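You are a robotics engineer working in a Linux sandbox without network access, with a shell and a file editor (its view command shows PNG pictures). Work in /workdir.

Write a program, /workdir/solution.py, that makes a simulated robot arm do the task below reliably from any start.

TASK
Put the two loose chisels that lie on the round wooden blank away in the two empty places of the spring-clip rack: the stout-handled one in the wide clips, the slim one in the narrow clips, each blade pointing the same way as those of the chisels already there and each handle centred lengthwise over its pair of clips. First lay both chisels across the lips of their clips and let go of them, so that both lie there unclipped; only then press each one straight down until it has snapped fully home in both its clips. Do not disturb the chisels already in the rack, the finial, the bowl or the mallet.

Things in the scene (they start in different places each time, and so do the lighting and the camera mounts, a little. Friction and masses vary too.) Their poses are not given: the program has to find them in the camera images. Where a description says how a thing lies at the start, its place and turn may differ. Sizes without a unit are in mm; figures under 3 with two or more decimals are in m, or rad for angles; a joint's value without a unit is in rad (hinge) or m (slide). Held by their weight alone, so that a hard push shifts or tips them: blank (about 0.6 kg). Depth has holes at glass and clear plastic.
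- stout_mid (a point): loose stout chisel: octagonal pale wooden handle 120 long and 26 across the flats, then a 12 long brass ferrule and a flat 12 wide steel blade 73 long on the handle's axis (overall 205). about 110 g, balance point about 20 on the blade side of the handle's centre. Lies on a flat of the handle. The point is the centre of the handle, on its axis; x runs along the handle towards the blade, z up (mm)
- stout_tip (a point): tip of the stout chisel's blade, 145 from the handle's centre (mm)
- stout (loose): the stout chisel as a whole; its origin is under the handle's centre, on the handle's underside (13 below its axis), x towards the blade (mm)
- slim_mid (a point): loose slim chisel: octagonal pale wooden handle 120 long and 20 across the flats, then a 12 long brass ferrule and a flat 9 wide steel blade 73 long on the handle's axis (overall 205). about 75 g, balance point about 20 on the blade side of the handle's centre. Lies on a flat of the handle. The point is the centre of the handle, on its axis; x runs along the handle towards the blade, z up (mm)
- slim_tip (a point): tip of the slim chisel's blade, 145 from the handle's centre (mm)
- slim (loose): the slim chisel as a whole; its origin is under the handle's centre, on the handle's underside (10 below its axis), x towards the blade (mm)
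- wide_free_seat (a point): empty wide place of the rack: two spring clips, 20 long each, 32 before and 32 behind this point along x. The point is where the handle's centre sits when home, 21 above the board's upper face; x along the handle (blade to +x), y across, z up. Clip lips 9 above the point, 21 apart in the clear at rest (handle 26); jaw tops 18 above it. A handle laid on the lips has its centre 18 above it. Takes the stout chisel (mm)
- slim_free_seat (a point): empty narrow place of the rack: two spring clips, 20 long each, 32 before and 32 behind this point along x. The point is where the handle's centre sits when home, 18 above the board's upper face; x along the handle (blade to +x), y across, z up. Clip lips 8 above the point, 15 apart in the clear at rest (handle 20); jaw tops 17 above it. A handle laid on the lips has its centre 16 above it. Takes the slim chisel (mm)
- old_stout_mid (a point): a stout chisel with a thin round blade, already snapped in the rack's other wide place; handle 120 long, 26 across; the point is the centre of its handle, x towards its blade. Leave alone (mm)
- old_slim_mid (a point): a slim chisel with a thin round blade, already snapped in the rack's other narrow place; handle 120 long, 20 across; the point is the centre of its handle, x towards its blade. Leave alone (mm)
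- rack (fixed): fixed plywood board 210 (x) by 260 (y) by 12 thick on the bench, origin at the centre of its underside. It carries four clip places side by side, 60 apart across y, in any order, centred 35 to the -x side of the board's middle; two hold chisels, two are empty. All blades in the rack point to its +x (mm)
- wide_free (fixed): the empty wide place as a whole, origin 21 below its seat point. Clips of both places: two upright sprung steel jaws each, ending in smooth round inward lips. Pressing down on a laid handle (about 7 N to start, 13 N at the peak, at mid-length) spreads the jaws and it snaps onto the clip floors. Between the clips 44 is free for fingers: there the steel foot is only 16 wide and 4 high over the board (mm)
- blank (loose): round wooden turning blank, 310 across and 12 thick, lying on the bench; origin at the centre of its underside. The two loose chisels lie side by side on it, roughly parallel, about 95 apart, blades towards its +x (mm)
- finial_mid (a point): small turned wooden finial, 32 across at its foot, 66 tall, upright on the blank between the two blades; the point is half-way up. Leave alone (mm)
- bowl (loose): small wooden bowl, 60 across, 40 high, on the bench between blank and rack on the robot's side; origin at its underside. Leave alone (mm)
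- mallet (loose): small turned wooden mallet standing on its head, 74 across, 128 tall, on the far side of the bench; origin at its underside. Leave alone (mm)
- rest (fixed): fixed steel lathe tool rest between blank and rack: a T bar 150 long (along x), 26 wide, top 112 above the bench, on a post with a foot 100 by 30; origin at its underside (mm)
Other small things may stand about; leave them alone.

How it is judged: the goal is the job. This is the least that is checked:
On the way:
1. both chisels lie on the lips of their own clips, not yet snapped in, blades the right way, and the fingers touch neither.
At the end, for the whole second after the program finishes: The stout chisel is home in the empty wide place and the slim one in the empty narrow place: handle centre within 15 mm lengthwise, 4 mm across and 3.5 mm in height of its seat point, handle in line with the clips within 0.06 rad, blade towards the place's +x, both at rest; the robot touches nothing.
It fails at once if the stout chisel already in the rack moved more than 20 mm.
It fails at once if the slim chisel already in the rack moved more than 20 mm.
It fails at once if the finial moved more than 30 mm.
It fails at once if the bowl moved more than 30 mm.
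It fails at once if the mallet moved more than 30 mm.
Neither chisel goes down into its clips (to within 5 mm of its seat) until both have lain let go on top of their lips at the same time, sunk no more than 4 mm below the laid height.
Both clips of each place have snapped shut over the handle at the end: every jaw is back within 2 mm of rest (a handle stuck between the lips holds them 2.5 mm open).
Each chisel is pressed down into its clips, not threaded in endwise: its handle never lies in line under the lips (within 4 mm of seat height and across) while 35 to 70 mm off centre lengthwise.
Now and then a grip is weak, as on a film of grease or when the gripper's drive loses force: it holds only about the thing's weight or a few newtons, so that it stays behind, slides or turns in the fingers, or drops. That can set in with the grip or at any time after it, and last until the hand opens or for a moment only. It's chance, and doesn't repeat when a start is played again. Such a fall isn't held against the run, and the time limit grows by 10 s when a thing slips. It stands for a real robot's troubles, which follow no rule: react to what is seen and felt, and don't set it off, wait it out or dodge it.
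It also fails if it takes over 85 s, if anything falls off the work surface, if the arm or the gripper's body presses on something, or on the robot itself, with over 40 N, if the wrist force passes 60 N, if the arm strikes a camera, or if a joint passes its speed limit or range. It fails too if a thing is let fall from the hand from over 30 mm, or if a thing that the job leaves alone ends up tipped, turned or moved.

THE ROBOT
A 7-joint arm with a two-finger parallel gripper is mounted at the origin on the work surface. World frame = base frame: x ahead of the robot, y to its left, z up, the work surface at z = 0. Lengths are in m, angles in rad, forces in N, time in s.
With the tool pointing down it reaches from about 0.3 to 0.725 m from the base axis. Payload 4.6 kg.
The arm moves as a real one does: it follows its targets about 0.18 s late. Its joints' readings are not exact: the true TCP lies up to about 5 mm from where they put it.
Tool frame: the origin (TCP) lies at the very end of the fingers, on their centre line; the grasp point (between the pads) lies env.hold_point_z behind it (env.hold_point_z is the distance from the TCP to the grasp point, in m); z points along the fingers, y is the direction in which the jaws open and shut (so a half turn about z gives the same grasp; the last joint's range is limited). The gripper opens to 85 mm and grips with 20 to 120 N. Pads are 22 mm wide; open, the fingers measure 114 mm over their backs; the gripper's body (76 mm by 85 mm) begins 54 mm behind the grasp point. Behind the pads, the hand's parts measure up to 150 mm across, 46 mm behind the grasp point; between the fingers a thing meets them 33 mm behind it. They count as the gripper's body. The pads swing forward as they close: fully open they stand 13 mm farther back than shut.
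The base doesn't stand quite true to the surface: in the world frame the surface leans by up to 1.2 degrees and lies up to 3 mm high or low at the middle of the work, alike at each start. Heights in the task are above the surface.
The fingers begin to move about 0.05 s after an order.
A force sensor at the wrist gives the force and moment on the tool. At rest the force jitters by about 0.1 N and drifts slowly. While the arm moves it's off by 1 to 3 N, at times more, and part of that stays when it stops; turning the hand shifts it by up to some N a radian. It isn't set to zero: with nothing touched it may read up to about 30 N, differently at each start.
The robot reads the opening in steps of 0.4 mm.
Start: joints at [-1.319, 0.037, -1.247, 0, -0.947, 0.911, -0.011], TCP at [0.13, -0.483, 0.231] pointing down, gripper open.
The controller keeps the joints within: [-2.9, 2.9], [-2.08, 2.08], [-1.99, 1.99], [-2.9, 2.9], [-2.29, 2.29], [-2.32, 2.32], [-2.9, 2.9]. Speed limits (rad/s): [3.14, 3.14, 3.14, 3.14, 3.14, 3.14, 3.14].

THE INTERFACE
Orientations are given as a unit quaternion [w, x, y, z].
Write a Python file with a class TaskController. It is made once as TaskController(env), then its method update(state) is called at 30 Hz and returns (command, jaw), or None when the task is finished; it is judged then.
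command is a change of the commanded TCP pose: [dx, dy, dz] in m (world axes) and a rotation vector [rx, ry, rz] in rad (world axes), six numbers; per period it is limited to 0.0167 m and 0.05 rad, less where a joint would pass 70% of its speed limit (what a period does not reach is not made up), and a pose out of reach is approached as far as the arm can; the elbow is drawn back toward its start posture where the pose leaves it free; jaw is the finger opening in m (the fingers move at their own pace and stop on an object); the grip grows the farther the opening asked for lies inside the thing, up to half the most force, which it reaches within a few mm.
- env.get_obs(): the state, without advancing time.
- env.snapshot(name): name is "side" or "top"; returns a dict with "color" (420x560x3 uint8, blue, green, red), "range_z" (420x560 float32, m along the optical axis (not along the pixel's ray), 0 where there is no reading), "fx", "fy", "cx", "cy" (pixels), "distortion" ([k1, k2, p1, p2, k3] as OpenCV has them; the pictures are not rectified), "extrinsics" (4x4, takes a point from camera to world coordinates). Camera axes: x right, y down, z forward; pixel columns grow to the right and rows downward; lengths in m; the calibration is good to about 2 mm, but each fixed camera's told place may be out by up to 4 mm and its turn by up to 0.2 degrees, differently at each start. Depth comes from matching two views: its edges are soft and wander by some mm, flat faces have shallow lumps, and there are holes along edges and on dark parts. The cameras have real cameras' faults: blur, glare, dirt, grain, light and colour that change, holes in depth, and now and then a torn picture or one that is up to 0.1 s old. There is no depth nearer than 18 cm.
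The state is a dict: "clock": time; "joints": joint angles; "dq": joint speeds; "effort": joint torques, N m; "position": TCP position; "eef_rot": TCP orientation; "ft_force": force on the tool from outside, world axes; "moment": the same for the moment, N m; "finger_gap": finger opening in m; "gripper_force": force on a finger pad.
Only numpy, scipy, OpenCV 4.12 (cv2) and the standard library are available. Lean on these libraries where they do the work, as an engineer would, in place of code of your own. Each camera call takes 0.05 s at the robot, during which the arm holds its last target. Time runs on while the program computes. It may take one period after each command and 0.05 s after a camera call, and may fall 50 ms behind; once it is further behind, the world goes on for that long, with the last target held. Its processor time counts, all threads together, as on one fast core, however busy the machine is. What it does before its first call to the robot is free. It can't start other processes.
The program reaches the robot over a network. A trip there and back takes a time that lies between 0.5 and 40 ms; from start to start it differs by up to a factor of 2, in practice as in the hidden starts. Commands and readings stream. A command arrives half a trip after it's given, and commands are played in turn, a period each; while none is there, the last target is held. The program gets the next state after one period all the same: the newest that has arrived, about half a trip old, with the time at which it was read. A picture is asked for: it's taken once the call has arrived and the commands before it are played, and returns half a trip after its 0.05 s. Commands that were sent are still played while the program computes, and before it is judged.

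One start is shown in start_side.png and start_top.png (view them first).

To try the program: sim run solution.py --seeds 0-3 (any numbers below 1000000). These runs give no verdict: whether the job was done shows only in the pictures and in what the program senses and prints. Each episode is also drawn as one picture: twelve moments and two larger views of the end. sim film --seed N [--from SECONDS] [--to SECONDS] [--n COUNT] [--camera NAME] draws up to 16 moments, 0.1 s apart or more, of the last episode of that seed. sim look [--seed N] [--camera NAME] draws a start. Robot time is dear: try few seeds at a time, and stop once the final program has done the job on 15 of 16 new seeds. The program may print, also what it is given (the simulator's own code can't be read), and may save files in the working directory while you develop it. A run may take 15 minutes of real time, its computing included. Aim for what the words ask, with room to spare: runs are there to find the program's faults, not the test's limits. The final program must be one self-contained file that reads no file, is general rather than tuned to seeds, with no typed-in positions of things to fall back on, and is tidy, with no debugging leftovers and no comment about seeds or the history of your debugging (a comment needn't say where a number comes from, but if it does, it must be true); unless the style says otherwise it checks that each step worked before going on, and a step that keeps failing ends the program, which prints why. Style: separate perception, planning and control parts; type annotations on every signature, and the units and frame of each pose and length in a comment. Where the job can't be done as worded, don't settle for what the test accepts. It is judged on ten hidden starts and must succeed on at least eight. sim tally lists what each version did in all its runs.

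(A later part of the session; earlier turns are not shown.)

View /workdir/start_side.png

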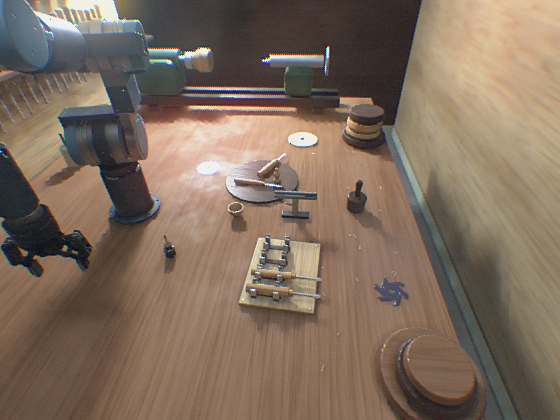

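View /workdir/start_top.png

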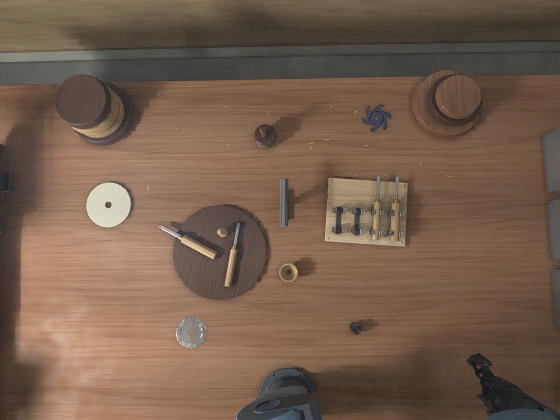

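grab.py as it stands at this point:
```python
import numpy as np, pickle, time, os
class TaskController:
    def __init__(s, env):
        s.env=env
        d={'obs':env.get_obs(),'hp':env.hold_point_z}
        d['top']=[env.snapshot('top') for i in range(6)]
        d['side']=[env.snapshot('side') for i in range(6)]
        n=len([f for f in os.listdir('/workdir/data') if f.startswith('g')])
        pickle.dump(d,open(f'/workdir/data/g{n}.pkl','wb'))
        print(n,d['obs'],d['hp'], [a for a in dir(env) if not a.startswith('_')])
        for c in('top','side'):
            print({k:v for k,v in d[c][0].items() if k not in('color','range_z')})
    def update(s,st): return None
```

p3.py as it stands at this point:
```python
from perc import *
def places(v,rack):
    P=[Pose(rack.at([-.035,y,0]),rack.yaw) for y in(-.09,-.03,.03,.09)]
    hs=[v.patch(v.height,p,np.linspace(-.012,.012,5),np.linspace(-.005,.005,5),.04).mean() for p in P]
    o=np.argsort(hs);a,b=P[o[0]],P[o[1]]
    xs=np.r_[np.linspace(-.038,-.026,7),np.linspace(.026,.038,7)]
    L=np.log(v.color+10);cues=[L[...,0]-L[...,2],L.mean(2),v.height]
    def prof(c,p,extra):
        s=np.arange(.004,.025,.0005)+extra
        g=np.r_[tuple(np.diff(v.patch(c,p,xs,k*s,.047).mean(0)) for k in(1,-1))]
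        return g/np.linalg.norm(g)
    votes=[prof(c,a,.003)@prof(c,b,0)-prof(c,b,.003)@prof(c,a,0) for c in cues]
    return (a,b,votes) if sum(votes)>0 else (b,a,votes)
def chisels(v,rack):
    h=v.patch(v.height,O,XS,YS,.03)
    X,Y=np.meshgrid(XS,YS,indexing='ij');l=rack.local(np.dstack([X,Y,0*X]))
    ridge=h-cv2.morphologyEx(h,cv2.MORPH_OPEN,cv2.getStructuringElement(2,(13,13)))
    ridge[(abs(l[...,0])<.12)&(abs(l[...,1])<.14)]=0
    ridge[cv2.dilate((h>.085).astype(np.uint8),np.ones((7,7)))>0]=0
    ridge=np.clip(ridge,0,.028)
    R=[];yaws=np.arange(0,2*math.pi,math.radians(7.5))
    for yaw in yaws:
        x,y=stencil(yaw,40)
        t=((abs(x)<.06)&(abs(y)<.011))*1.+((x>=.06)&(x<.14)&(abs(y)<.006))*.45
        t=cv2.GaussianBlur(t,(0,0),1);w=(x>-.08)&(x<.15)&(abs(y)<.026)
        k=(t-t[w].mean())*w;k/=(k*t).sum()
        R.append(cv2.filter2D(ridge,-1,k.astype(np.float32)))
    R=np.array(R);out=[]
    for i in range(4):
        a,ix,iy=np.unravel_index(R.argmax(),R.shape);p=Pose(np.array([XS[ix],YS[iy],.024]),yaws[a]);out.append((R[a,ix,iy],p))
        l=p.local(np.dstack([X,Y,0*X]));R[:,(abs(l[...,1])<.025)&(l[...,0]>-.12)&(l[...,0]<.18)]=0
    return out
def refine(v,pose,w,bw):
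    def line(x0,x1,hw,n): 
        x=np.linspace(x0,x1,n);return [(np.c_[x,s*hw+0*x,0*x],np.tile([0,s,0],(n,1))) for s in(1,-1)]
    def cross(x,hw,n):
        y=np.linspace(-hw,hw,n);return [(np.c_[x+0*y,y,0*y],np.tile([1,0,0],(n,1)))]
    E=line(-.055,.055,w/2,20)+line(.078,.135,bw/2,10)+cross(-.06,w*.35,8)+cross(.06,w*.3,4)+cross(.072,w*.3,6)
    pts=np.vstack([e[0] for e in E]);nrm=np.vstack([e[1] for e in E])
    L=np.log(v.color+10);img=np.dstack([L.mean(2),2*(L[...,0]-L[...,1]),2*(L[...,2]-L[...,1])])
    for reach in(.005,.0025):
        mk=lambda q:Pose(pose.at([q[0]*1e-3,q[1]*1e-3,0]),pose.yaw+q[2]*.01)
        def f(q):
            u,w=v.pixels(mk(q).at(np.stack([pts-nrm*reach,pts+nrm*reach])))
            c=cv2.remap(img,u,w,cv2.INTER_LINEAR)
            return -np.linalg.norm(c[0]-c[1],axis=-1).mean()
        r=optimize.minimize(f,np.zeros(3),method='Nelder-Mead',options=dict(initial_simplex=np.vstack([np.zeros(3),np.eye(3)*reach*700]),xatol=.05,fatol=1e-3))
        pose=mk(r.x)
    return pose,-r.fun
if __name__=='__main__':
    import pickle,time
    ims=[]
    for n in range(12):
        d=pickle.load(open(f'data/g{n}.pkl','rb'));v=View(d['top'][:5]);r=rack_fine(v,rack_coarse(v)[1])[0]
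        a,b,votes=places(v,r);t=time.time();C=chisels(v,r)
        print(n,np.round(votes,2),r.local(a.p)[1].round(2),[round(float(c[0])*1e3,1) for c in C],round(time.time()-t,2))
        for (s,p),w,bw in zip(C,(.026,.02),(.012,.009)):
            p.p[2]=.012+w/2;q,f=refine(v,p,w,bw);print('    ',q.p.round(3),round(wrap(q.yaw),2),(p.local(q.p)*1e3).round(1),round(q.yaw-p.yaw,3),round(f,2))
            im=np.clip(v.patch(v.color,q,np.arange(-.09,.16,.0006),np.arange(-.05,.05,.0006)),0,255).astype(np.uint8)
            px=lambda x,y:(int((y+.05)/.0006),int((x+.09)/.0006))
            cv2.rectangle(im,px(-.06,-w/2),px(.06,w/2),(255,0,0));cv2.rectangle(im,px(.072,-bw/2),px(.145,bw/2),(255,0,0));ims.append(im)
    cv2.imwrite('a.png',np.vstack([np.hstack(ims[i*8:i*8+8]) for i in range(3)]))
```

```bash
cd /workdir; cat > solution.py <<'E'
"""Put two loose chisels away in the empty places of a spring-clip rack.

The top camera finds the rack and the chisels.  The fingers then feel for one empty place,
which ties the arm's readings to the camera's.  Each chisel is laid on the lips of its clips,
and once both are seen lying there, each is pressed home with the shut fingertips.

Lengths are in m, angles in rad, forces in N and times in s.  Poses and points are in the
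bench frame unless a comment says otherwise: the world frame, tilted and raised so that the
work surface, as the top camera sees it, is z = 0.
"""
from __future__ import annotations

import math
from collections import deque
from dataclasses import dataclass
from functools import lru_cache
from typing import Any, Callable, Generator, Optional

import cv2
import numpy as np
from scipy import ndimage, optimize
from scipy.spatial import cKDTree
from scipy.spatial.transform import Rotation

Array = np.ndarray
Order = tuple[Array, float]  # change of the TCP pose (world axes; m, rad), finger opening (m)
Steps = Generator[Order, None, Any]


# ======================================================================================
# Geometry and the dimensions of things
# ======================================================================================

UP = np.array([0.0, 0.0, 1.0])

# Chisel frame, m: origin at the centre of the handle, on its axis; x towards the blade.
BUTT_X, FERRULE_X, BLADE_X, TIP_X = -0.060, 0.060, 0.072, 0.145

# Rack frame, m: origin at the centre of the board's underside; blades point to +x.
BOARD_HALF_X, BOARD_HALF_Y, BOARD_TOP = 0.105, 0.130, 0.012
PLACE_X, PLACE_YS, PLACE_PITCH = -0.035, (-0.09, -0.03, 0.03, 0.09), 0.06

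# Place frame, m: origin on the board's upper face, midway between the two clips; rack axes.
CLIP_NEAR_X, CLIP_FAR_X = 0.022, 0.042
JAW_TOP, JAW_HALF_SPAN, FOOT_HALF_Y = 0.037, 0.024, 0.008

BLANK_RADIUS, BLANK_TOP = 0.155, 0.012  # m
PAD_HALF_X = 0.011  # m, half the width of a finger pad


@dataclass(frozen=True)
class Kind:
    """Dimensions of one kind of chisel and of its place, m."""

    name: str
    width: float  # of the handle, across the flats
    blade_width: float
    home_z: float  # of the handle's axis when snapped in, place frame
    laid_z: float  # of the handle's axis when lying on the lips, place frame


STOUT = Kind("stout", 0.026, 0.012, 0.021, 0.039)
SLIM = Kind("slim", 0.020, 0.009, 0.018, 0.034)


@dataclass(frozen=True, eq=False)
class Pose:
    """A frame within the bench frame.  As a hand pose: the TCP, with the fingers along -z
    and the jaws opening along y."""

    p: Array  # origin, m
    yaw: float = 0.0  # rad about z
    pitch: float = 0.0  # rad about the turned y; positive dips +x

    def axes(self) -> Array:
        """The frame's axes as the columns of a matrix."""
        c, s = math.cos(self.yaw), math.sin(self.yaw)
        cp, sp = math.cos(self.pitch), math.sin(self.pitch)
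        return np.array([[c * cp, -s, c * sp], [s * cp, c, s * sp], [-sp, 0.0, cp]])

    def at(self, local: Any) -> Array:
        """Points of this frame in the bench frame, m."""
        return np.asarray(local, float) @ self.axes().T + self.p

    def local(self, points: Array) -> Array:
        """Points of the bench frame in this frame, m."""
        return (points - self.p) @ self.axes()

    def moved(self, x: float = 0.0, y: float = 0.0, z: float = 0.0) -> Pose:
        """This pose shifted along its own axes, m."""
        return Pose(self.at([x, y, z]), self.yaw, self.pitch)

    def at_height(self, z: float) -> Pose:
        """This pose straight above or below, at z (m) over the bench."""
        return Pose(np.array([self.p[0], self.p[1], z]), self.yaw, self.pitch)

    def raised(self, dz: float) -> Pose:
        """This pose dz (m) higher."""
        return self.at_height(self.p[2] + dz)


def wrap(angle: float) -> float:
    """The same angle within +-pi, rad."""
    return (angle + math.pi) % (2 * math.pi) - math.pi


def azimuth(point: Array) -> float:
    """Bearing of a point from the robot's base, rad."""
    return math.atan2(point[1], point[0])


def grid(xs: Any, ys: Any, z: float = 0.0) -> Array:
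    """All points (x, y, z), shaped len(xs) by len(ys) by 3, m."""
    x, y = np.meshgrid(xs, ys, indexing="ij")
    return np.dstack([x, y, np.full(x.shape, z)])


class Setback(Exception):
    """A step did not work; it may be tried again."""


class Failure(Exception):
    """The job cannot be finished."""


# ======================================================================================
# Perception
# ======================================================================================

CELL = 0.004  # m, of the plan view in which things are searched for
PLAN = grid(np.arange(0.16, 0.88, CELL), np.arange(-0.66, 0.66, CELL), 0.03)  # m


@lru_cache(maxsize=2)
def pixel_rays(shape: tuple[int, ...], lens: tuple[float, ...]) -> Array:
    """Each pixel's ray at unit depth, camera frame.  lens is fx, fy, cx, cy, distortion."""
    fx, fy, cx, cy = lens[:4]
    pixels = np.dstack(np.meshgrid(np.arange(shape[1]), np.arange(shape[0]))).astype(float)
    matrix = np.array([[fx, 0, cx], [0, fy, cy], [0, 0, 1]])
    rays = cv2.undistortPoints(pixels.reshape(-1, 1, 2), matrix, np.array(lens[4:]))
    return np.dstack([rays.reshape(*shape, 2), np.ones(shape)])


def median_of_three(a: Array, b: Array, c: Array) -> Array:
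    """The element-wise median."""
    return np.maximum(np.minimum(a, b), np.minimum(np.maximum(a, b), c))


class View:
    """Three pictures from one camera, merged so that a torn one does no harm."""

    def __init__(self, shots: list[dict[str, Any]], bench: Array) -> None:
        """bench (4x4) takes a point from the bench frame to the world frame, m."""
        first = shots[0]
        self.lens = (first["fx"], first["fy"], first["cx"], first["cy"], *first["distortion"])
        self.mount = np.linalg.inv(bench) @ first["extrinsics"]  # camera to bench frame
        color = median_of_three(*(shot["color"] for shot in shots))
        self.log_color = np.log(color.astype(np.float32) + 10)
        depth = median_of_three(*(shot["range_z"] for shot in shots))
        self.holes = depth <= 0
        nearest = ndimage.distance_transform_edt(self.holes, return_distances=False,
                                                 return_indices=True)
        self.depth = depth[tuple(nearest)]  # m along the optical axis, holes filled
        in_camera = pixel_rays(depth.shape, self.lens) * self.depth[..., None]
        self.points = in_camera @ self.mount[:3, :3].T + self.mount[:3, 3]  # m
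        self.height = self.points[..., 2].astype(np.float32)  # m over the bench

    def sample(self, image: Array, points: Array) -> Array:
        """What one of this view's images holds where the points (rows x columns x 3, m) appear."""
        in_camera = (points - self.mount[:3, 3]) @ self.mount[:3, :3]
        x, y = in_camera[..., 0] / in_camera[..., 2], in_camera[..., 1] / in_camera[..., 2]
        fx, fy, cx, cy, k1, k2, p1, p2, k3 = self.lens
        r2 = x * x + y * y
        radial = 1 + r2 * (k1 + r2 * (k2 + r2 * k3))
        u = fx * (x * radial + 2 * p1 * x * y + p2 * (r2 + 2 * x * x)) + cx
        v = fy * (y * radial + 2 * p2 * x * y + p1 * (r2 + 2 * y * y)) + cy
        return cv2.remap(image, u.astype(np.float32), v.astype(np.float32), cv2.INTER_LINEAR,
                         borderMode=cv2.BORDER_REPLICATE)

    def along_ray(self, point: Array, z: float) -> Array:
        """The point at height z (m) that appears at the same pixel as the given one."""
        eye = self.mount[:3, 3]
        return eye + (point - eye) * (z - eye[2]) / (point[2] - eye[2])


def fit_bench(world_view: View) -> Array:
    """The transform (4x4, m) from the bench frame to the world frame, from a view whose
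    points are in the world frame."""
    points = world_view.points[::3, ::3].reshape(-1, 3)
    reach = np.hypot(points[:, 0], points[:, 1])
    points = points[(abs(points[:, 2]) < 0.025) & (points[:, 0] > 0.2) & (reach < 0.85)]
    design = np.c_[points[:, :2], np.ones(len(points))]
    inliers = np.ones(len(points), bool)
    for tolerance in (0.008, 0.005, 0.004, 0.0035, 0.0035, 0.0035):
        plane = np.linalg.lstsq(design[inliers], points[inliers, 2], rcond=None)[0]
        inliers = abs(points[:, 2] - design @ plane) < tolerance
    bench = np.eye(4)
    bench[:3, :3] = Rotation.from_rotvec([plane[1], -plane[0], 0.0]).as_matrix()
    bench[2, 3] = plane[2]
    return bench


def stencil(yaw: float, radius: float) -> tuple[Array, Array]:
    """x and y (m), in a frame turned by yaw, of the cells of a square filter kernel."""
    steps = np.arange(-round(radius / CELL), round(radius / CELL) + 1) * CELL
    local = Pose(np.zeros(3), yaw).local(grid(steps, steps))
    return local[..., 0], local[..., 1]


def find_slab(view: View, outside: Callable[[Array, Array], Array], yaws: Any,
              name: str) -> Pose:
    """The rough pose of the underside of a thin slab lying on the bench.  outside(x, y) is the
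    signed distance (m) from its outline in its own frame."""
    cells = PLAN * [1, 1, 0] + UP * BOARD_TOP
    height = view.sample(view.height, cells)
    raised = np.clip((height - 0.006) / 0.003, -1, 1) * (height < 0.065)
    best_score, best = 0.5, None
    for yaw in yaws:
        distance = outside(*stencil(yaw, 0.2))
        kernel = -np.sign(distance) * ((distance > -0.03) & (distance < 0.02))
        scores = cv2.filter2D(raised, -1, kernel / abs(kernel).sum())
        if scores.max() > best_score:
            best_score = scores.max()
            best = Pose(cells.reshape(-1, 3)[scores.argmax()] * [1, 1, 0], yaw)
    if best is None:
        raise Setback(f"the {name} is not to be seen")
    return best


def edge(start: tuple[float, float], end: tuple[float, float], count: int) -> Array:
    """Rows (x, y, 0, nx, ny, 0): points (m) on a line, with the normal to its right."""
    along = np.subtract(end, start) / math.dist(start, end)
    return np.c_[np.linspace(start, end, count), np.zeros(count),
                 np.tile([along[1], -along[0], 0.0], (count, 1))]


def fit_outline(view: View, image: Array, pose: Pose, outline: Array, reaches: tuple[float, ...],
                contrast: Callable[[Array], Array]) -> tuple[Pose, float]:
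    """Slide and turn a pose until the image changes most across its outline, read at each of
    the reaches (m) to either side in turn.  Gives the pose and the mean contrast."""

    def adjusted(start: Pose, step: Array) -> Pose:
        shifted = start.at([step[0] * 1e-3, step[1] * 1e-3, 0.0])
        return Pose(shifted, start.yaw + step[2] * 1e-2, start.pitch)

    def cost(step: Array, start: Pose, pairs: Array) -> float:
        inner, outer = view.sample(image, adjusted(start, step).at(pairs))
        return -float(contrast(inner - outer).mean())

    for reach in reaches:
        pairs = np.stack([outline[:, :3] + side * reach * outline[:, 3:] for side in (-1, 1)])
        simplex = np.vstack([np.zeros(3), np.eye(3) * reach * 700])
        result = optimize.minimize(cost, np.zeros(3), (pose, pairs), method="Nelder-Mead",
                                   options={"initial_simplex": simplex, "xatol": 0.1,
                                            "fatol": 1e-3})
        pose = adjusted(pose, result.x)
    return pose, -result.fun


def find_rack(view: View) -> Pose:
    """The rack frame."""
    hx, hy = BOARD_HALF_X, BOARD_HALF_Y
    rough = find_slab(view, lambda x, y: np.maximum(abs(x) - hx, abs(y) - hy),
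                      np.radians(np.arange(-90, 90, 5)), "rack")
    corners = [(hx, -hy), (hx, hy), (-hx, hy), (-hx, -hy)]
    outline = np.vstack([edge(corners[i - 1], corners[i], 44)[2:-2] for i in range(4)])
    paleness = 2 * view.log_color[..., 1] - view.log_color[..., 2]
    top, _ = fit_outline(view, paleness, rough.raised(BOARD_TOP), outline,
                         (0.008, 0.004, 0.0025), lambda step: np.tanh(step / 0.4))
    rack = top.at_height(0.0)
    clip_row = grid(PLACE_X + np.linspace(-0.04, 0.04, 9), np.linspace(-0.11, 0.11, 45), 0.03)
    return max((rack, Pose(rack.p, wrap(rack.yaw + math.pi))),
               key=lambda pose: view.sample(view.height, pose.at(clip_row)).mean())


def wideness(view: View, a: Pose, b: Pose) -> float:
    """Positive if the jaws of empty place a stand farther apart than those of b.  Both show the
    same pattern of colour and height, in the wide place moved outwards on either side."""
    xs = np.r_[np.linspace(-0.038, -0.026, 7), np.linspace(0.026, 0.038, 7)]
    ys = np.arange(0.004, 0.025, 0.0005)
    spread = (STOUT.width - SLIM.width) / 2
    cues = (view.log_color[..., 0] - view.log_color[..., 2], view.log_color.mean(2), view.height)

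    def pattern(cue: Array, place: Pose, outwards: float, shift: float) -> Array:
        sides = [grid(xs, side * (ys + outwards) + shift, JAW_TOP - 0.003) for side in (1, -1)]
        slopes = np.concatenate([np.diff(view.sample(cue, place.at(s)).mean(0)) for s in sides])
        return slopes / (np.linalg.norm(slopes) + 1e-9)

    def likeness(wide: Pose, narrow: Pose) -> float:
        return max(sum(pattern(cue, wide, spread, shift) @ pattern(cue, narrow, 0.0, 0.0)
                       for cue in cues) for shift in np.linspace(-0.003, 0.003, 7))

    return likeness(a, b) - likeness(b, a)


def find_places(view: View, rack: Pose) -> tuple[dict[Kind, Pose], list[Pose]]:
    """The place frames of the empty places, by the kind they take, and of the filled ones."""
    middle = grid(np.linspace(-0.012, 0.012, 5), np.linspace(-0.005, 0.005, 5), 0.025)
    places = [rack.moved(PLACE_X, y, BOARD_TOP) for y in PLACE_YS]
    heights = np.array([view.sample(view.height, place.at(middle)).mean() for place in places])
    if np.diff(np.sort(heights))[1] < 0.01:
        raise Setback("the rack does not show two empty places and two filled ones")
    a, b, *filled = (places[i] for i in np.argsort(heights))
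    return ({STOUT: a, SLIM: b} if wideness(view, a, b) > 0 else {STOUT: b, SLIM: a}), filled


def covered_by(chisel: Pose, points: Array, half_width: float) -> Array:
    """Which points (m) lie over or under a chisel, taken to be half_width (m) to each side."""
    local = Pose(chisel.p, chisel.yaw).local(points)
    return ((abs(local[..., 1]) < half_width) & (local[..., 0] > BUTT_X - half_width)
            & (local[..., 0] < TIP_X + half_width))


def find_handles(rise: Array, allowed: Array) -> list[Pose]:
    """Up to two handle-like ridges, the higher first, in a plan of the rise (m) over the
    background.  The poses lie in the plan's plane and may point either way."""
    yaws = np.radians(np.arange(0, 180, 7.5))
    rise = np.clip(rise, 0, 0.03)
    scores = []
    for yaw in yaws:
        x, y = stencil(yaw, 0.08)
        core = (abs(x) < 0.064) & (abs(y) < 0.007)
        flanks = (abs(x) < 0.064) & (abs(y) > 0.018) & (abs(y) < 0.028)
        scores.append(cv2.filter2D(rise, -1, core / core.sum() - flanks / flanks.sum()))
    scores = np.array(scores) * allowed
    handles = []
    while len(handles) < 2 and scores.max() > 0.009:
        turn, row, column = np.unravel_index(scores.argmax(), scores.shape)
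        handles.append(Pose(PLAN[row, column], yaws[turn]))
        local = handles[-1].local(PLAN)
        scores[:, (abs(local[..., 0]) < 0.14) & (abs(local[..., 1]) < 0.02)] = 0
        scores[:, np.linalg.norm(local, axis=-1) < 0.035] = 0
    return handles


def fit_chisel(view: View, handle: Pose, kind: Kind) -> Pose:
    """The chisel frame, from the rough pose of its handle in the plan view."""
    stations = np.linspace(-0.045, 0.045, 13)
    band = handle.at(grid(stations, np.linspace(-0.008, 0.008, 7)))
    slope, top = np.polyfit(stations, view.sample(view.height, band).max(1), 1)
    pitch = -math.atan(slope) if abs(slope) > 0.08 else 0.0
    centre = view.along_ray(handle.p, top - kind.width / 2)

    w, b = kind.width / 2, kind.blade_width / 2
    outline = np.vstack(
        [edge((BUTT_X + 0.005, y), (FERRULE_X - 0.005, y), 20) for y in (-w, w)]
        + [edge((BLADE_X + 0.006, y), (TIP_X - 0.010, y), 12) for y in (-b, b)]
        + [edge((x, -0.6 * w), (x, 0.6 * w), n)
           for x, n in ((BUTT_X, 8), (FERRULE_X, 4), (BLADE_X, 6))])
    blue, green, red = cv2.split(view.log_color)
    image = np.dstack([(blue + green + red) / 3, 2 * (blue - green), 2 * (red - green)])
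    blade = grid(np.linspace(BLADE_X + 0.008, TIP_X - 0.015, 10), [0.0])

    fits = []
    for start in (Pose(centre, handle.yaw, pitch), Pose(centre, handle.yaw - math.pi, -pitch)):
        pose, contrast = fit_outline(view, image, start.moved(-0.004), outline, (0.005, 0.0025),
                                     lambda step: np.linalg.norm(step, axis=-1))
        steeliness = float(view.sample(blue - red, pose.at(blade)).mean())
        fits.append((contrast + steeliness, pose))
    return max(fits, key=lambda fit: fit[0])[1]


def chisel_points(chisel: Pose, kind: Kind) -> Array:
    """Points on the upper edges of a chisel, m."""
    w, b = kind.width / 2, kind.blade_width / 2
    handle = grid(np.linspace(BUTT_X, BLADE_X, 18), [-w, w], w)
    blade = grid(np.linspace(BLADE_X, TIP_X, 10), [-b, b], b / 2)
    return chisel.at(np.vstack([handle, blade]).reshape(-1, 3))


class Scene:
    """What is known of the things on the bench."""

    def __init__(self, top: View, side: View) -> None:
        self.side_depth = cv2.erode(side.depth, np.ones((3, 3)))  # m, of the scene at rest
        self.rack = find_rack(top)
        self.places, self.filled_places = find_places(top, self.rack)
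        self.blank = find_slab(top, lambda x, y: np.hypot(x, y) - BLANK_RADIUS, [0.0], "blank")

        height = top.sample(top.height, PLAN)
        smoothed = cv2.morphologyEx(height, cv2.MORPH_OPEN,
                                    cv2.getStructuringElement(cv2.MORPH_ELLIPSE, (13, 13)))
        on_blank = np.linalg.norm((PLAN - self.blank.p)[..., :2], axis=-1) < BLANK_RADIUS
        handles = find_handles(height - smoothed, on_blank & (height < 0.055))
        if len(handles) < 2:
            raise Setback("two chisels are not to be seen on the blank")
        self.chisels = {kind: fit_chisel(top, handle, kind)
                        for kind, handle in zip((STOUT, SLIM), handles)}

        standing = top.points[(top.height > 0.007) & (top.height < 0.15) & ~top.holes]
        self.background = height  # m, plan of the scene without the loose chisels
        for chisel in self.chisels.values():
            self.background = np.where(covered_by(chisel, PLAN, 0.024), smoothed, self.background)
            standing = standing[~covered_by(chisel, standing, 0.024) | (standing[:, 2] > 0.045)]
        jaws = grid([-CLIP_FAR_X, -0.032, -CLIP_NEAR_X, CLIP_NEAR_X, 0.032, CLIP_FAR_X],
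                    np.linspace(-JAW_HALF_SPAN, JAW_HALF_SPAN, 7), JAW_TOP).reshape(-1, 3)
        in_rack = self.rack.local(standing)
        by_clips = ((abs(in_rack[:, 0] - PLACE_X) < 0.065) & (abs(in_rack[:, 1]) < BOARD_HALF_Y)
                    & (standing[:, 2] < 0.06))
        self.fixtures = np.vstack(  # m, points on everything that stays where it is
            [standing[~by_clips]]
            + [place.at(jaws) for place in (*self.places.values(), *self.filled_places)]
            + [chisel_points(place.raised(STOUT.home_z), STOUT) for place in self.filled_places])

    def obstacles(self, handled: Kind) -> Array:
        """Points (m) on everything but the chisel being handled."""
        others = [chisel_points(pose, kind) for kind, pose in self.chisels.items()
                  if kind != handled]
        return np.vstack([self.fixtures, *others])

    def update(self, top: View) -> set[Kind]:
        """Find the loose chisels again; gives the kinds that were seen."""
        height = top.sample(top.height, PLAN)
        rise = height - self.background
        hidden = cv2.dilate(((rise > 0.04) & (height > 0.14)).astype(np.uint8), np.ones((9, 9))) > 0
        handles: list[Optional[Pose]] = [*find_handles(rise * ~hidden, ~hidden), None, None][:2]

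        def surprise(order: list[Optional[Pose]]) -> float:
            return sum(math.sqrt(math.dist(handle.p[:2], known.p[:2]))
                       for handle, known in zip(order, self.chisels.values()) if handle)

        seen = set()
        for kind, handle in zip(list(self.chisels), min(handles, handles[::-1], key=surprise)):
            if handle is None:
                continue
            chisel = fit_chisel(top, handle, kind)
            body = chisel.at(grid(np.linspace(BUTT_X, BLADE_X + 0.03, 12), [0.0]))
            if top.sample(top.height, body).max() < 0.14:
                self.chisels[kind] = chisel
                seen.add(kind)
        return seen

    def droop(self, side: View, held: Pose) -> float:
        """How far (rad) the blade of a held chisel has swung down about the fingers, 0 if it
        has not.  held is at the gripped point of its axis, x towards the blade."""
        in_front = (side.depth < self.side_depth - 0.04) | side.holes
        outline = cv2.GaussianBlur(in_front.astype(np.float32), (0, 0), 0.8)
        axis = grid(np.r_[np.linspace(-0.055, -0.025, 5), np.linspace(0.025, 0.125, 16)], [0.0])

        def support(pitch: float) -> float:
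            lines = np.hstack([Pose(held.p + UP * dz, held.yaw, pitch).at(axis)
                               for dz in np.linspace(-0.012, 0.012, 9)])
            return float(side.sample(outline, lines).mean(0).max())

        pitches = np.linspace(-0.1, 1.1, 25)
        supports = np.array([support(pitch) for pitch in pitches])
        level = supports[pitches < 0.125].max()
        return float(pitches[supports.argmax()]) if supports.max() > level + 0.15 else 0.0

    def misfit(self, kind: Kind, axis_z: float) -> Optional[str]:
        """How a chisel differs from one lying along its place with its axis at axis_z (m, place
        frame), or None if it does not."""
        place, chisel = self.places[kind], self.chisels[kind]
        x, y, z = place.local(chisel.p) - UP * axis_z
        turn = wrap(chisel.yaw - place.yaw)
        if (abs(x) < 0.010 and abs(y) < 0.006 and abs(z) < 0.009 and abs(turn) < 0.09
                and abs(chisel.pitch) < 0.15):
            return None
        return (f"the {kind.name} chisel is off by {x * 1e3:.0f} mm lengthwise, {y * 1e3:.0f} mm "
                f"across, {z * 1e3:.0f} mm in height and {turn:.2f} rad")


# ======================================================================================
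# Planning
# ======================================================================================

TRAVEL_Z = 0.175  # m, TCP height that clears everything on the bench
MAX_TWIST = 2.83  # rad, usable range of the last joint
REACH = (0.29, 0.76)  # m from the base axis
TIP_CLEARANCE = 0.0025  # m, from the fingertips to what a gripped chisel lies on
GRIP_X = 0.006  # m, chisel frame: as near the balance point as the clips leave room for
PROBE_GAP = 0.038  # m, finger opening while feeling for a place


@dataclass(frozen=True)
class Grasp:
    """A way of holding a chisel."""

    x: float  # m, where the fingers are, chisel frame
    flipped: bool  # whether the hand's x points to the butt
    opening: float  # m, of the fingers on the way down

    def hand(self, chisel: Pose, kind: Kind) -> Pose:
        """The hand pose for a chisel pose.  Its yaw is the one the last joint can take."""
        tcp = chisel.at([self.x, 0.0, TIP_CLEARANCE - kind.width / 2])
        bearing = azimuth(tcp)
        yaw = bearing + wrap(chisel.yaw + math.pi * self.flipped - bearing)
        return Pose(tcp, yaw, -chisel.pitch if self.flipped else chisel.pitch)

    def chisel(self, hand: Pose, kind: Kind) -> Pose:
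        """The chisel pose for a hand pose."""
        along = Pose(hand.p, hand.yaw + math.pi, -hand.pitch) if self.flipped else hand
        return along.moved(-self.x, 0.0, kind.width / 2 - TIP_CLEARANCE)


def tip_setback(opening: float) -> float:
    """How far (m) the fingertips stand behind the TCP at a finger opening (m)."""
    return 0.013 * (opening / 0.085) ** 2.6


def reachable(hand: Pose) -> bool:
    """Whether the arm and its last joint can take a hand pose."""
    return (REACH[0] < math.hypot(*hand.p[:2]) < REACH[1]
            and abs(hand.yaw - azimuth(hand.p)) < MAX_TWIST)


def clearance(hand: Pose, opening: float, obstacles: Array) -> float:
    """The level gap (m) between obstacle points and a hand that comes down to a pose."""
    local = hand.local(obstacles)
    x, y, z = local[local[:, 2] > 0.004].T
    z = z * 1.2  # blurred depth shows slender things lower than they are
    half = opening / 2
    half_y = np.interp(z, [0.022, 0.044, 0.09], [half + 0.0145, half + 0.0325, 0.07])
    half_x = np.interp(z, [0.022, 0.044, 0.06, 0.075], [PAD_HALF_X, 0.014, 0.02, 0.04])
    dx, dy = abs(x) - half_x, abs(y) - half_y
    gaps = np.where((dx > 0) & (dy > 0), np.hypot(dx, dy), np.maximum(dx, dy))
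    return float(gaps.min(initial=1.0))


def nearby(points: Array, centre: Array, radius: float) -> Array:
    """The points within a level distance (m) of a centre."""
    return points[np.linalg.norm((points - centre)[:, :2], axis=1) < radius]


def plan_grasp(scene: Scene, kind: Kind, hand_yaw: float) -> tuple[Grasp, bool]:
    """The best grasp, and whether it serves to lay the chisel on its clips.  If it does not,
    the chisel must first be moved to a better spot."""
    chisel = scene.chisels[kind]
    laid = scene.places[kind].raised(kind.laid_z)
    obstacles = nearby(scene.obstacles(kind), chisel.p, 0.16)
    options = []
    for x in (GRIP_X, 0.0, -GRIP_X, 0.018, 0.03, 0.042, -0.018, -0.03, -0.042):
        for play in (0.022, 0.013):
            for flipped in (False, True):
                grasp = Grasp(x, flipped, kind.width + play)
                hand, laying = grasp.hand(chisel, kind), grasp.hand(laid, kind)
                if not reachable(hand):
                    continue
                direct = abs(x) <= GRIP_X and reachable(laying)
                room = clearance(hand, grasp.opening, obstacles)
                turning = abs(hand.yaw - hand_yaw) + abs(hand.yaw - laying.yaw)
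                merit = (min(room, 0.010) + 0.006 * direct + 0.15 * play
                         - 0.05 * abs(x - GRIP_X) - 0.0002 * turning)
                if room > -0.004:
                    options.append((merit, grasp, direct))
    if not options:
        raise Failure(f"the {kind.name} chisel lies where the hand cannot get at it")
    return max(options, key=lambda option: option[0])[1:]


def plan_spot(scene: Scene, kind: Kind, grasp: Grasp, hand_now: Pose) -> Pose:
    """A chisel pose on the blank where the held chisel can be set down, and from where it can
    be taken straight to its clips."""
    obstacles = nearby(scene.obstacles(kind), scene.blank.p, 0.32)
    obstacles = obstacles[obstacles[:, 2] > BLANK_TOP + 0.008]
    tree = cKDTree(obstacles[:, :2])
    laid = scene.places[kind].raised(kind.laid_z)
    onward = [g for g in (Grasp(GRIP_X, flipped, grasp.opening) for flipped in (False, True))
              if reachable(g.hand(laid, kind))]
    footprint = np.array([[x, 0.0, 0.0] for x in np.linspace(BUTT_X - 0.01, TIP_X + 0.02, 12)]
                         + [[x, y, 0.0] for x in (GRIP_X, grasp.x) for y in (-0.05, 0.05)])
    offsets = np.linspace(-0.09, 0.09, 7)
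    best_merit, best = -math.inf, None
    for centre in scene.blank.at(grid(offsets, offsets, BLANK_TOP + kind.width / 2)).reshape(-1, 3):
        for yaw in np.radians(np.arange(0, 360, 20)):
            spot = Pose(centre, yaw)
            ends = spot.at([[BUTT_X, 0, 0], [TIP_X, 0, 0]]) - scene.blank.p
            hand = grasp.hand(spot, kind)
            if (np.linalg.norm(ends, axis=1).max() > BLANK_RADIUS or not reachable(hand)
                    or not any(reachable(g.hand(spot.moved(0, y), kind))
                               for g in onward for y in (0.0,))):
                continue
            room = tree.query(spot.at(footprint)[:, :2])[0].min()
            merit = (min(room, 0.04) - 0.004 * abs(hand.yaw - hand_now.yaw)
                     - 0.02 * math.dist(hand.p, hand_now.p))
            if merit > best_merit:
                best_merit, best = merit, spot
    if best is None:
        raise Failure(f"there is no spot on the blank for the {kind.name} chisel")
    return best


def plan_probe(scene: Scene) -> tuple[Pose, int]:
    """An empty place to feel for, and the way along its y (+-1) in which the hand has most room
    to move, away from the chisels already in the rack."""

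    def room(option: tuple[Pose, int]) -> float:
        place, side = option
        beside = place.at([0.0, side * PLACE_PITCH, 0.0])
        if any(math.dist(beside, filled.p) < 0.01 for filled in scene.filled_places):
            return -1.0
        tall = scene.fixtures[scene.fixtures[:, 2] > 0.065]
        return clearance(place.moved(0.0, side * 0.012), PROBE_GAP, tall)

    return max(((place, side) for place in scene.places.values() for side in (1, -1)), key=room)


def empty_hand_pose(place: Pose, hand_now: Pose) -> Pose:
    """The hand pose at a place frame's origin that takes the least turning."""
    bearing = azimuth(place.p)
    poses = [Pose(place.p, bearing + wrap(place.yaw + turn - bearing)) for turn in (0.0, math.pi)]
    return min(poses, key=lambda pose: abs(pose.yaw - hand_now.yaw) + 10 * (not reachable(pose)))


def lookouts(subject: Array, hand_now: Pose) -> list[Pose]:
    """Hand poses from which the arm leaves a point (m) open to the top camera, the handiest
    first.  The last joint stays as it is."""
    twist = hand_now.yaw - azimuth(hand_now.p)
    side = math.copysign(1.0, azimuth(subject))
    bearings = (azimuth(subject) - 0.8 * side, -1.25 * side, 1.25 * side)
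    return [Pose(np.array([0.38 * math.cos(b), 0.38 * math.sin(b), TRAVEL_Z + 0.02]), b + twist)
            for b in bearings]


# ======================================================================================
# Control
# ======================================================================================

PERIOD = 1 / 30  # s
FAST, BRISK, CAREFUL, FEELING = 0.42, 0.28, 0.06, 0.012  # m/s
TURN_RATE = 1.35  # rad/s
HAND_TO_TOOL = np.diag([1.0, -1.0, -1.0])  # the tool's z points along the fingers


class Arm:
    """Moves the hand.  Methods that take time are generators yielding one order a period."""

    def __init__(self, state: dict[str, Any], bench: Array) -> None:
        """bench (4x4) takes a point from the bench frame to the world frame, m."""
        self.state = state
        self.tilt, self.origin = bench[:3, :3], bench[:3, 3].copy()
        self.jaw = float(state["finger_gap"])  # m, the opening asked for
        self.held_width: Optional[float] = None  # m, of the handle that should be in the hand
        self.sent = (self.position, self.orientation)  # the TCP pose ordered so far
        self.target = Pose(self.position, math.atan2(*self.orientation[1::-1, 0]))

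    @property
    def position(self) -> Array:
        """Of the TCP as measured, m."""
        return (self.state["position"] - self.origin) @ self.tilt

    @property
    def orientation(self) -> Array:
        """The hand's axes as measured, as the columns of a matrix."""
        tool = Rotation.from_quat(np.roll(self.state["eef_rot"], -1)).as_matrix()
        return self.tilt.T @ tool @ HAND_TO_TOOL

    @property
    def force(self) -> Array:
        """On the tool, N, with the sensor's unknown offset."""
        return self.state["ft_force"] @ self.tilt

    @property
    def gap(self) -> float:
        """Between the fingers as measured, m."""
        return float(self.state["finger_gap"])

    def calibrate(self, excess: Array) -> None:
        """Take an excess (m) off all positions read from now on, without moving."""
        self.origin += self.tilt @ excess
        self.sent = (self.sent[0] - excess, self.sent[1])
        self.target = Pose(self.target.p - excess, self.target.yaw, self.target.pitch)

    def step(self, pose: Pose) -> Steps:
        """Aim for a hand pose for one period.  Raises a Setback if the held chisel is gone."""
        shift = pose.p - self.sent[0]
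        turn = Rotation.from_matrix(pose.axes() @ self.sent[1].T).as_rotvec()
        shift *= 0.0165 / max(np.linalg.norm(shift), 0.0165)
        turn *= 0.049 / max(np.linalg.norm(turn), 0.049)
        self.sent = (self.sent[0] + shift, Rotation.from_rotvec(turn).as_matrix() @ self.sent[1])
        self.target = pose
        yield np.r_[self.tilt @ shift, self.tilt @ turn], self.jaw
        if self.held_width is not None and self.gap < self.held_width - 0.005:
            self.held_width = None
            raise Setback("the chisel slipped out of the fingers")

    def pause(self, duration: float) -> Steps:
        """Hold the target for a time, s."""
        for _ in range(round(duration / PERIOD)):
            yield from self.step(self.target)

    def halt(self) -> None:
        """Take back the part of the ordered motion that the arm has not made yet."""
        self.target = Pose(self.position, self.target.yaw, self.target.pitch)

    def move(self, *legs: tuple[Pose, float], force_limit: float = 20.0) -> Steps:
        """Pass through hand poses, each approached at its speed (m/s), rounding the corners.
        Raises a Setback if the force jumps by more than the limit, N."""
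        knots, times = [np.r_[self.target.p, self.target.yaw, self.target.pitch]], [0.0]
        for pose, speed in legs:
            knot = np.r_[pose.p, pose.yaw, pose.pitch]
            change = knot - knots[-1]
            twist = change[3] - azimuth(knot) + azimuth(knots[-1])
            times.append(times[-1] + max(np.linalg.norm(change[:3]) / speed, abs(twist) / 1.8,
                                         np.linalg.norm(change[3:]) / TURN_RATE, 1e-3))
            knots.append(knot)
        fastest = max(np.linalg.norm(np.diff(knots, axis=0), axis=1) / np.diff(times))
        window = np.hanning(15 if fastest > 0.1 else 7)[1:-1]
        margin = len(window) - 1
        clock = np.arange(1 - margin, math.ceil(times[-1] / PERIOD) + margin + 1) * PERIOD
        path = np.transpose([np.convolve(np.interp(clock, times, channel), window, "valid")
                             for channel in np.transpose(knots)]) / window.sum()
        recent = deque([self.force], maxlen=12)
        for row in path:
            yield from self.step(Pose(row[:3], row[3], row[4]))
            if np.linalg.norm(self.force - recent[0]) > force_limit:
                self.halt()
                raise Setback("the hand ran into something")
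            recent.append(self.force)

    def settle(self, tolerance: float = 0.001) -> Steps:
        """Wait until the TCP is within a tolerance (m) of its target, making up for any motion
        that the arm's speed limits have cut."""
        for _ in range(3):
            for _ in range(round(0.8 / PERIOD)):
                turn = Rotation.from_matrix(self.target.axes() @ self.orientation.T).magnitude()
                if math.dist(self.position, self.target.p) < tolerance and turn < 0.012:
                    return
                yield from self.step(self.target)
            self.sent = (self.position, self.orientation)
        raise Setback("the arm does not reach its target")

    def travel(self, goal: Pose, *descent: tuple[Pose, float]) -> Steps:
        """Rise to a safe height, cross to above a hand pose, come down to it, and go on through
        any further legs."""
        z = max(TRAVEL_Z, goal.p[2])
        start = self.target.at_height(max(TRAVEL_Z, self.target.p[2]))
        legs = [(start, BRISK)]
        middle = (start.p + goal.at_height(z).p) / 2
        if math.hypot(*middle[:2]) < 0.34:
            middle[:2] *= 0.34 / math.hypot(*middle[:2])
            legs.append((Pose(middle, (start.yaw + goal.yaw) / 2), FAST))
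        yield from self.move(*legs, (goal.at_height(z), FAST), (goal, BRISK), *descent)

    def feel(self, direction: Array, distance: float, threshold: float = 4.0) -> Steps:
        """Creep along a direction for up to a distance (m), until a force (N) resists.  Gives
        the TCP position at the touch (m), or None."""
        free = self.force
        start = self.target
        for travelled in np.arange(0.0, distance + FEELING * 0.2, FEELING * PERIOD):
            yield from self.step(Pose(start.p + direction * travelled, start.yaw, start.pitch))
            if (free - self.force) @ direction > threshold:
                touch = self.position
                eased = start.p + direction * ((touch - start.p) @ direction - 0.0005)
                yield from self.step(Pose(eased, start.yaw, start.pitch))
                return touch
        self.halt()
        return None

    def push_down(self, floor: float) -> Steps:
        """Push down until firmly stopped, which is expected at TCP height floor (m), then ease
        off.  Gives the height reached, m."""
        free = self.force[2]
        while self.target.p[2] > floor - 0.008:
            push, height = self.force[2] - free, self.position[2] - floor
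            if push > 32 or (push > 17 and height < 0.003):
                break
            speed = 0.022 if height > 0.007 and push < 17 else FEELING
            yield from self.step(self.target.raised(-speed * PERIOD))
        reached = self.position[2]
        yield from self.step(self.target.at_height(reached + 0.003))
        yield from self.pause(0.25)
        return reached

    def set_fingers(self, opening: float) -> Steps:
        """Ask for an opening (m) and wait until the fingers stand still."""
        self.jaw, self.held_width = opening, None
        yield from self.pause(0.2)
        gaps = deque([math.inf], maxlen=4)
        for _ in range(round(1.5 / PERIOD)):
            gaps.append(self.gap)
            if max(gaps) - min(gaps) < 0.0005:
                return
            yield from self.step(self.target)


# ======================================================================================
# The job
# ======================================================================================

ATTEMPTS = 3  # of a step
TRANSFERS = 5  # pick-ups of one chisel


class TaskController:
    """Runs the job, one order a period."""

    def __init__(self, env: Any) -> None:
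        self.env = env
        self.bench = np.eye(4)  # bench frame to world frame, m
        self.arm = Arm(env.get_obs(), self.bench)
        self.scene: Scene
        self.steps = self.run()

    def update(self, state: dict[str, Any]) -> Optional[Order]:
        """The next order, or None once the job has ended."""
        self.arm.state = state
        return next(self.steps, None)

    def run(self) -> Steps:
        """The whole job."""
        try:
            yield from self.retry(self.survey)
            yield from self.retry(self.probe_rack)
            yield from self.lay_both()
            yield from self.press_both()
            print("Done: both chisels are home.")
        except (Failure, Setback) as reason:
            print(f"Stopped: {reason}.")

    def retry(self, action: Callable[[], Steps]) -> Steps:
        """Do an action, again if it meets with a setback."""
        for attempt in range(1, ATTEMPTS + 1):
            try:
                return (yield from action())
            except Setback as reason:
                if attempt == ATTEMPTS:
                    raise Failure(f"{reason}, after {ATTEMPTS} attempts") from reason
                print(f"Trying again: {reason}.")
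                yield from self.arm.pause(0.3)

    def pictures(self, camera: str) -> list[dict[str, Any]]:
        """Three pictures in a row."""
        return [self.env.snapshot(camera) for _ in range(3)]

    def survey(self) -> Steps:
        """Find the bench and everything on it, before the arm is in the way."""
        top, side = self.pictures("top"), self.pictures("side")
        self.bench = fit_bench(View(top, np.eye(4)))
        self.scene = Scene(View(top, self.bench), View(side, self.bench))
        self.arm = Arm(self.arm.state, self.bench)
        yield from self.arm.pause(PERIOD)

    def look(self, subject: Array) -> Steps:
        """Move the arm out of the way, first of a point (m), and find both chisels again."""
        missing = set(self.scene.chisels)
        for lookout in lookouts(subject, self.arm.target):
            yield from self.arm.travel(lookout)
            yield from self.arm.pause(0.1)
            missing -= self.scene.update(View(self.pictures("top"), self.bench))
            missing = {kind for kind in missing
                       if math.dist(self.scene.chisels[kind].p[:2], subject[:2]) < 0.2}
            if not missing:
                return
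        raise Failure(f"the {missing.pop().name} chisel is not to be seen")

    def probe_rack(self) -> Steps:
        """Feel for the board, the steel foot and a clip of an empty place, and correct the
        arm's readings by how far they lie from where the camera puts them."""
        arm = self.arm
        place, side = plan_probe(self.scene)
        hand = empty_hand_pose(place, arm.target)
        along, across = place.axes()[:, 0], place.axes()[:, 1] * side
        arm.jaw = PROBE_GAP
        yield from arm.travel(hand.raised(JAW_TOP + 0.02), (hand.raised(0.010), CAREFUL))
        yield from arm.settle(0.002)

        board = yield from arm.feel(-UP, 0.022)
        if board is None:
            raise Setback("the fingers did not find the board")
        yield from arm.move((hand.at_height(board[2] + 0.0017), CAREFUL), force_limit=40)
        yield from arm.settle(0.0006)
        play = arm.gap / 2 - FOOT_HALF_Y
        foot = yield from arm.feel(across, 2 * play + 0.002)
        if foot is None:
            raise Setback("the fingers did not find the foot of the clips")

        centred = Pose(foot - across * play + UP * 0.012, hand.yaw)
        yield from arm.move((centred, CAREFUL), force_limit=40)
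        yield from arm.settle(0.002)
        end_play = CLIP_NEAR_X - PAD_HALF_X
        clip = yield from arm.feel(along, 2 * end_play + 0.002)
        if clip is None:
            raise Setback("the fingers did not find a clip")
        arm.calibrate(along * ((clip - place.p) @ along - end_play)
                      + across * ((foot - place.p) @ across - play)
                      + UP * (board[2] + tip_setback(arm.gap) - place.p[2]))
        yield from arm.move((hand.raised(0.02), CAREFUL), force_limit=40)

    def lay_both(self) -> Steps:
        """Move chisels until both are seen lying on the lips of their clips."""
        scene = self.scene
        transfers = {kind: 0 for kind in scene.chisels}
        while misfits := {kind: why for kind in transfers
                          if (why := scene.misfit(kind, kind.laid_z))}:
            kind = min(misfits, key=lambda k: math.dist(scene.chisels[k].p, scene.rack.p))
            if transfers[kind] == TRANSFERS:
                raise Failure(f"after {TRANSFERS} attempts {misfits[kind]}")
            if transfers[kind]:
                print(f"Picking up again: {misfits[kind]}.")
            transfers[kind] += 1
            yield from self.transfer(kind)
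            yield from self.look(scene.chisels[kind].p)

    def transfer(self, kind: Kind) -> Steps:
        """Take a chisel to its clips or, where that cannot be done in one go, to a better spot
        on the blank.  Ends with the hand empty."""
        arm = self.arm
        grasp, direct = plan_grasp(self.scene, kind, arm.target.yaw)
        try:
            yield from self.pick(kind, grasp)
            if direct:
                yield from self.lay(kind, grasp)
        except Setback as reason:
            print(f"Setback with the {kind.name} chisel: {reason}.")
        try:
            if arm.held_width is not None:
                yield from self.set_down(kind, grasp)
        except Setback as reason:
            if arm.held_width is not None:
                raise
            print(f"Setback with the {kind.name} chisel: {reason}.")
        self.scene.chisels[kind] = grasp.chisel(arm.target, kind)  # a guess, until it is seen

    def pick(self, kind: Kind, grasp: Grasp) -> Steps:
        """Grip a chisel's handle and lift it."""
        arm = self.arm
        hand = grasp.hand(self.scene.chisels[kind], kind)
        arm.jaw = grasp.opening
        yield from arm.travel(hand.raised(0.085), (hand.raised(0.035), 0.15),
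                              (hand.raised(0.003), CAREFUL))
        yield from arm.settle(0.003)
        touch = yield from arm.feel(-UP, 0.015)
        if touch is not None:
            hand = hand.at_height(touch[2] + tip_setback(arm.gap) + TIP_CLEARANCE)
        yield from arm.move((hand, CAREFUL), force_limit=40)
        yield from arm.settle(0.0015)
        yield from arm.set_fingers(kind.width - 0.010)
        if not -0.0035 < arm.gap - kind.width < 0.003:
            gap = arm.gap
            yield from arm.set_fingers(grasp.opening)
            raise Setback(f"the fingers closed to {gap * 1e3:.1f} mm")
        arm.held_width = kind.width
        yield from arm.move((hand.raised(0.012), CAREFUL), (hand.at_height(TRAVEL_Z), BRISK))

    def droop(self, kind: Kind, grasp: Grasp) -> Steps:
        """Gives how far (rad) the held chisel's blade hangs down, as the side camera sees it."""
        yield from self.arm.settle(0.006)
        held = grasp.chisel(self.arm.target, kind).moved(grasp.x)
        return self.scene.droop(View(self.pictures("side"), self.bench), held)

    def check_hold(self, kind: Kind, grasp: Grasp) -> Steps:
        """Raise a Setback if the held chisel has turned in the fingers."""
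        droop = yield from self.droop(kind, grasp)
        if droop > abs(self.arm.target.pitch):
            raise Setback(f"it has turned by {droop:.2f} rad in the fingers")

    def lay(self, kind: Kind, grasp: Grasp) -> Steps:
        """Carry the held chisel to its place, lower it until it touches the lips and let go."""
        arm = self.arm
        hand = grasp.hand(self.scene.places[kind].raised(kind.laid_z), kind)
        yield from self.check_hold(kind, grasp)
        yield from arm.travel(hand.at_height(TRAVEL_Z))
        yield from self.check_hold(kind, grasp)
        yield from arm.move((hand.raised(0.03), BRISK), (hand.raised(0.006), CAREFUL),
                            force_limit=10)
        yield from arm.settle(0.0015)
        yield from arm.feel(-UP, 0.008, threshold=2.0)
        yield from arm.set_fingers(kind.width + 0.012)

    def set_down(self, kind: Kind, grasp: Grasp) -> Steps:
        """Put the held chisel on the blank.  A hanging blade lands first and swings level as
        the hand comes down in an arc about its tip."""
        arm = self.arm
        yield from arm.move((arm.target.at_height(TRAVEL_Z), BRISK), force_limit=40)
        droop = yield from self.droop(kind, grasp)
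        spot = plan_spot(self.scene, kind, grasp, arm.target)
        lever = TIP_X - grasp.x
        arc = [grasp.hand(spot.moved(1.2 * lever * (1 - math.cos(a)), 0.0,
                                     0.005 + lever * math.sin(a)), kind)
               for a in np.linspace(droop + 0.2, 0.0, 6)]
        safe_z = TRAVEL_Z + lever * math.sin(droop)
        yield from arm.move((arm.target.at_height(safe_z), BRISK), (arc[0].at_height(safe_z), BRISK),
                            (arc[0], BRISK), *((pose, CAREFUL) for pose in arc[1:]))
        yield from arm.settle(0.002)
        yield from arm.feel(-UP, 0.012, threshold=5.0)
        yield from arm.set_fingers(grasp.opening)

    def press_both(self) -> Steps:
        """Press each laid chisel home, and see that both are."""
        scene = self.scene
        pending = list(scene.chisels)
        for _ in range(ATTEMPTS):
            for kind in pending:
                yield from self.retry(lambda kind=kind: self.press(kind))
            yield from self.look(scene.places[pending[-1]].p)
            misfits = {kind: why for kind in scene.chisels
                       if (why := scene.misfit(kind, kind.home_z))}
            if not misfits:
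                return
            pending = [kind for kind in misfits
                       if scene.places[kind].local(scene.chisels[kind].p)[2] > kind.home_z + 0.006]
            if not pending:
                break
        raise Failure("after pressing, " + " and ".join(misfits.values()))

    def press(self, kind: Kind) -> Steps:
        """Push the middle of a laid handle straight down with the shut fingertips."""
        arm = self.arm
        hand = empty_hand_pose(self.scene.places[kind], arm.target)
        start = hand.raised(kind.laid_z + kind.width / 2 + 0.004)
        hover = hand.raised(0.075)
        arm.jaw = 0.0
        if math.dist(arm.target.p[:2], hand.p[:2]) < 2 * BOARD_HALF_Y - PLACE_PITCH and \
                arm.target.p[2] < hover.p[2]:
            yield from arm.move((arm.target.at_height(hover.p[2] + 0.01), 0.15), (hover, 0.15),
                                (start, CAREFUL))
        else:
            yield from arm.travel(hover, (start, CAREFUL))
        yield from arm.settle(0.002)
        floor = hand.p[2] + kind.home_z + kind.width / 2
        proud = (yield from arm.push_down(floor)) - floor
        if abs(proud) > 0.003:
            raise Setback(f"the {kind.name} handle stopped {proud * 1e3:.1f} mm above its seat")
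E
cat > mkdev.py <<'E'
import sys
src=open('solution.py').read()
extra=open(sys.argv[1]).read() if len(sys.argv)>1 else ''
open('dev.py','w').write(src+'''
import pickle as _pk
_T=TaskController
def _tr(cls,name,fmt):
    f=getattr(cls,name)
    def g(s,*a,**k):
        r=f(s,*a,**k)
        if hasattr(r,'send'):
            def h():
                x=yield from r;m=fmt(s,a,x)
                if m:print(f"{_cur[0].arm.state['clock']:.1f} {name}",m)
                return x
            return h()
        m=fmt(s,a,r)
        if m:print(f"{_cur[0].arm.state['clock']:.1f} {name}",m)
        return r
    setattr(cls,name,g)
_cur=[None];mm=lambda x:np.round(np.array(x)*1e3,1).tolist()
_tr(Arm,'calibrate',lambda s,a,r:str(mm(a[0])))
_tr(Arm,'push_down',lambda s,a,r:str(mm(r-a[0])))
_tr(Scene,'update',lambda s,a,r:' '.join(f"{k.name}{mm(s.places[k].local(s.chisels[k].p))} {wrap(s.chisels[k].yaw-s.places[k].yaw):.3f} {s.chisels[k].pitch:.2f};" for k in r) or 'none')
_tr(_T,'droop',lambda s,a,r:f"{r:.2f}" if r else '')
_tr(_T,'pick',lambda s,a,r:f"{a[0].name} x={a[1].x} flip={a[1].flipped} open={a[1].opening:.3f} gap={s.arm.gap:.4f} f={s.arm.state['gripper_force']:.0f} room={clearance(a[1].hand(s.scene.chisels[a[0]],a[0]),a[1].opening,s.scene.obstacles(a[0]))*1e3:.0f}")
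_tr(_T,'lay',lambda s,a,r:f"dz={mm(s.arm.position[2]-a[1].hand(s.scene.places[a[0]].raised(a[0].laid_z),a[0]).p[2])}")
class TaskController(_T):
    def __init__(s,env):
        _cur[0]=s;s.log=[];s.pics=[];super().__init__(env)
    def pictures(s,c):
        p=super().pictures(c);s.pics.append((c,s.arm.state['clock'],p,(s.arm.target.p,s.arm.target.yaw,s.arm.target.pitch)));return p
    def update(s,st):
        s.log.append((st,s.arm.target.p,s.arm.jaw))
        try:r=super().update(st)
        except Exception:
            import traceback;print(traceback.format_exc());r=None
        if r is None:
            n='%d'%(abs(s.log[0][0]['ft_force'][0])*1e5);print('rec',n)
            _pk.dump((s.log,s.pics,s.bench),open(f'/workdir/data/r{n}.pkl','wb'))
        return r
'''+extra)
E
cat > off.py <<'E'
from solution import *
import pickle,glob,time,sys
ims=[]
for f in sorted(glob.glob('data/g*.pkl'),key=lambda f:int(f[6:-4])):
    d=pickle.load(open(f,'rb'));t=time.time();top=d['top'][:3];B=fit_bench(View(top,np.eye(4)));v=View(top,B);s=Scene(v,View(d['side'][:3],B));t=time.time()-t
    o=f"{f} {t:.2f} wide {wideness(v,s.places[STOUT],s.places[SLIM]):.2f} y={s.rack.local(s.places[STOUT].p)[1]:.2f} yaw={s.rack.yaw:.2f} r={max(math.hypot(*p.p[:2]) for p in s.places.values()):.2f}"
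    for k,q in s.chisels.items():
        g,dr=plan_grasp(s,k,0.);o+=f" | z={q.p[2]*1e3:.0f} p={q.pitch:.2f} x={g.x} {g.flipped} {g.opening:.3f} {dr} room={clearance(g.hand(q,k),g.opening,s.obstacles(k))*1e3:.0f}"
        w,bw=k.width,k.blade_width
        im=np.clip(np.exp(v.sample(v.log_color,q.at(grid(np.arange(-.09,.16,.001),np.arange(-.07,.07,.001)))))-10,0,255).astype(np.uint8)
        px=lambda x,y:(int((y+.07)/.001),int((x+.09)/.001))
        cv2.rectangle(im,px(-.06,-w/2),px(.06,w/2),(255,0,0));cv2.rectangle(im,px(.072,-bw/2),px(.145,bw/2),(255,0,0));ims.append(im)
    print(o)
while len(ims)%12:ims.append(ims[0]*0)
cv2.imwrite('a.png',np.vstack([np.hstack(ims[i:i+12]) for i in range(0,len(ims),12)]))
t=time.time();plan_spot(s,k,g,g.hand(q,k));print(time.time()-t)
t=time.time();print(s.update(v));print(time.time()-t)
E
cat > grab.py <<'E'
import pickle
class TaskController:
    def __init__(s, env):
        o=env.get_obs();d={c:[env.snapshot(c) for i in range(3)] for c in('top','side')}
        pickle.dump(d,open('/workdir/data/g%d.pkl'%(100+abs(o['ft_force'][0])*1e5),'wb'))
    def update(s,st): return None
E
sim run grab.py --seeds 12-35 | grep -c ran; python3 off.py
```

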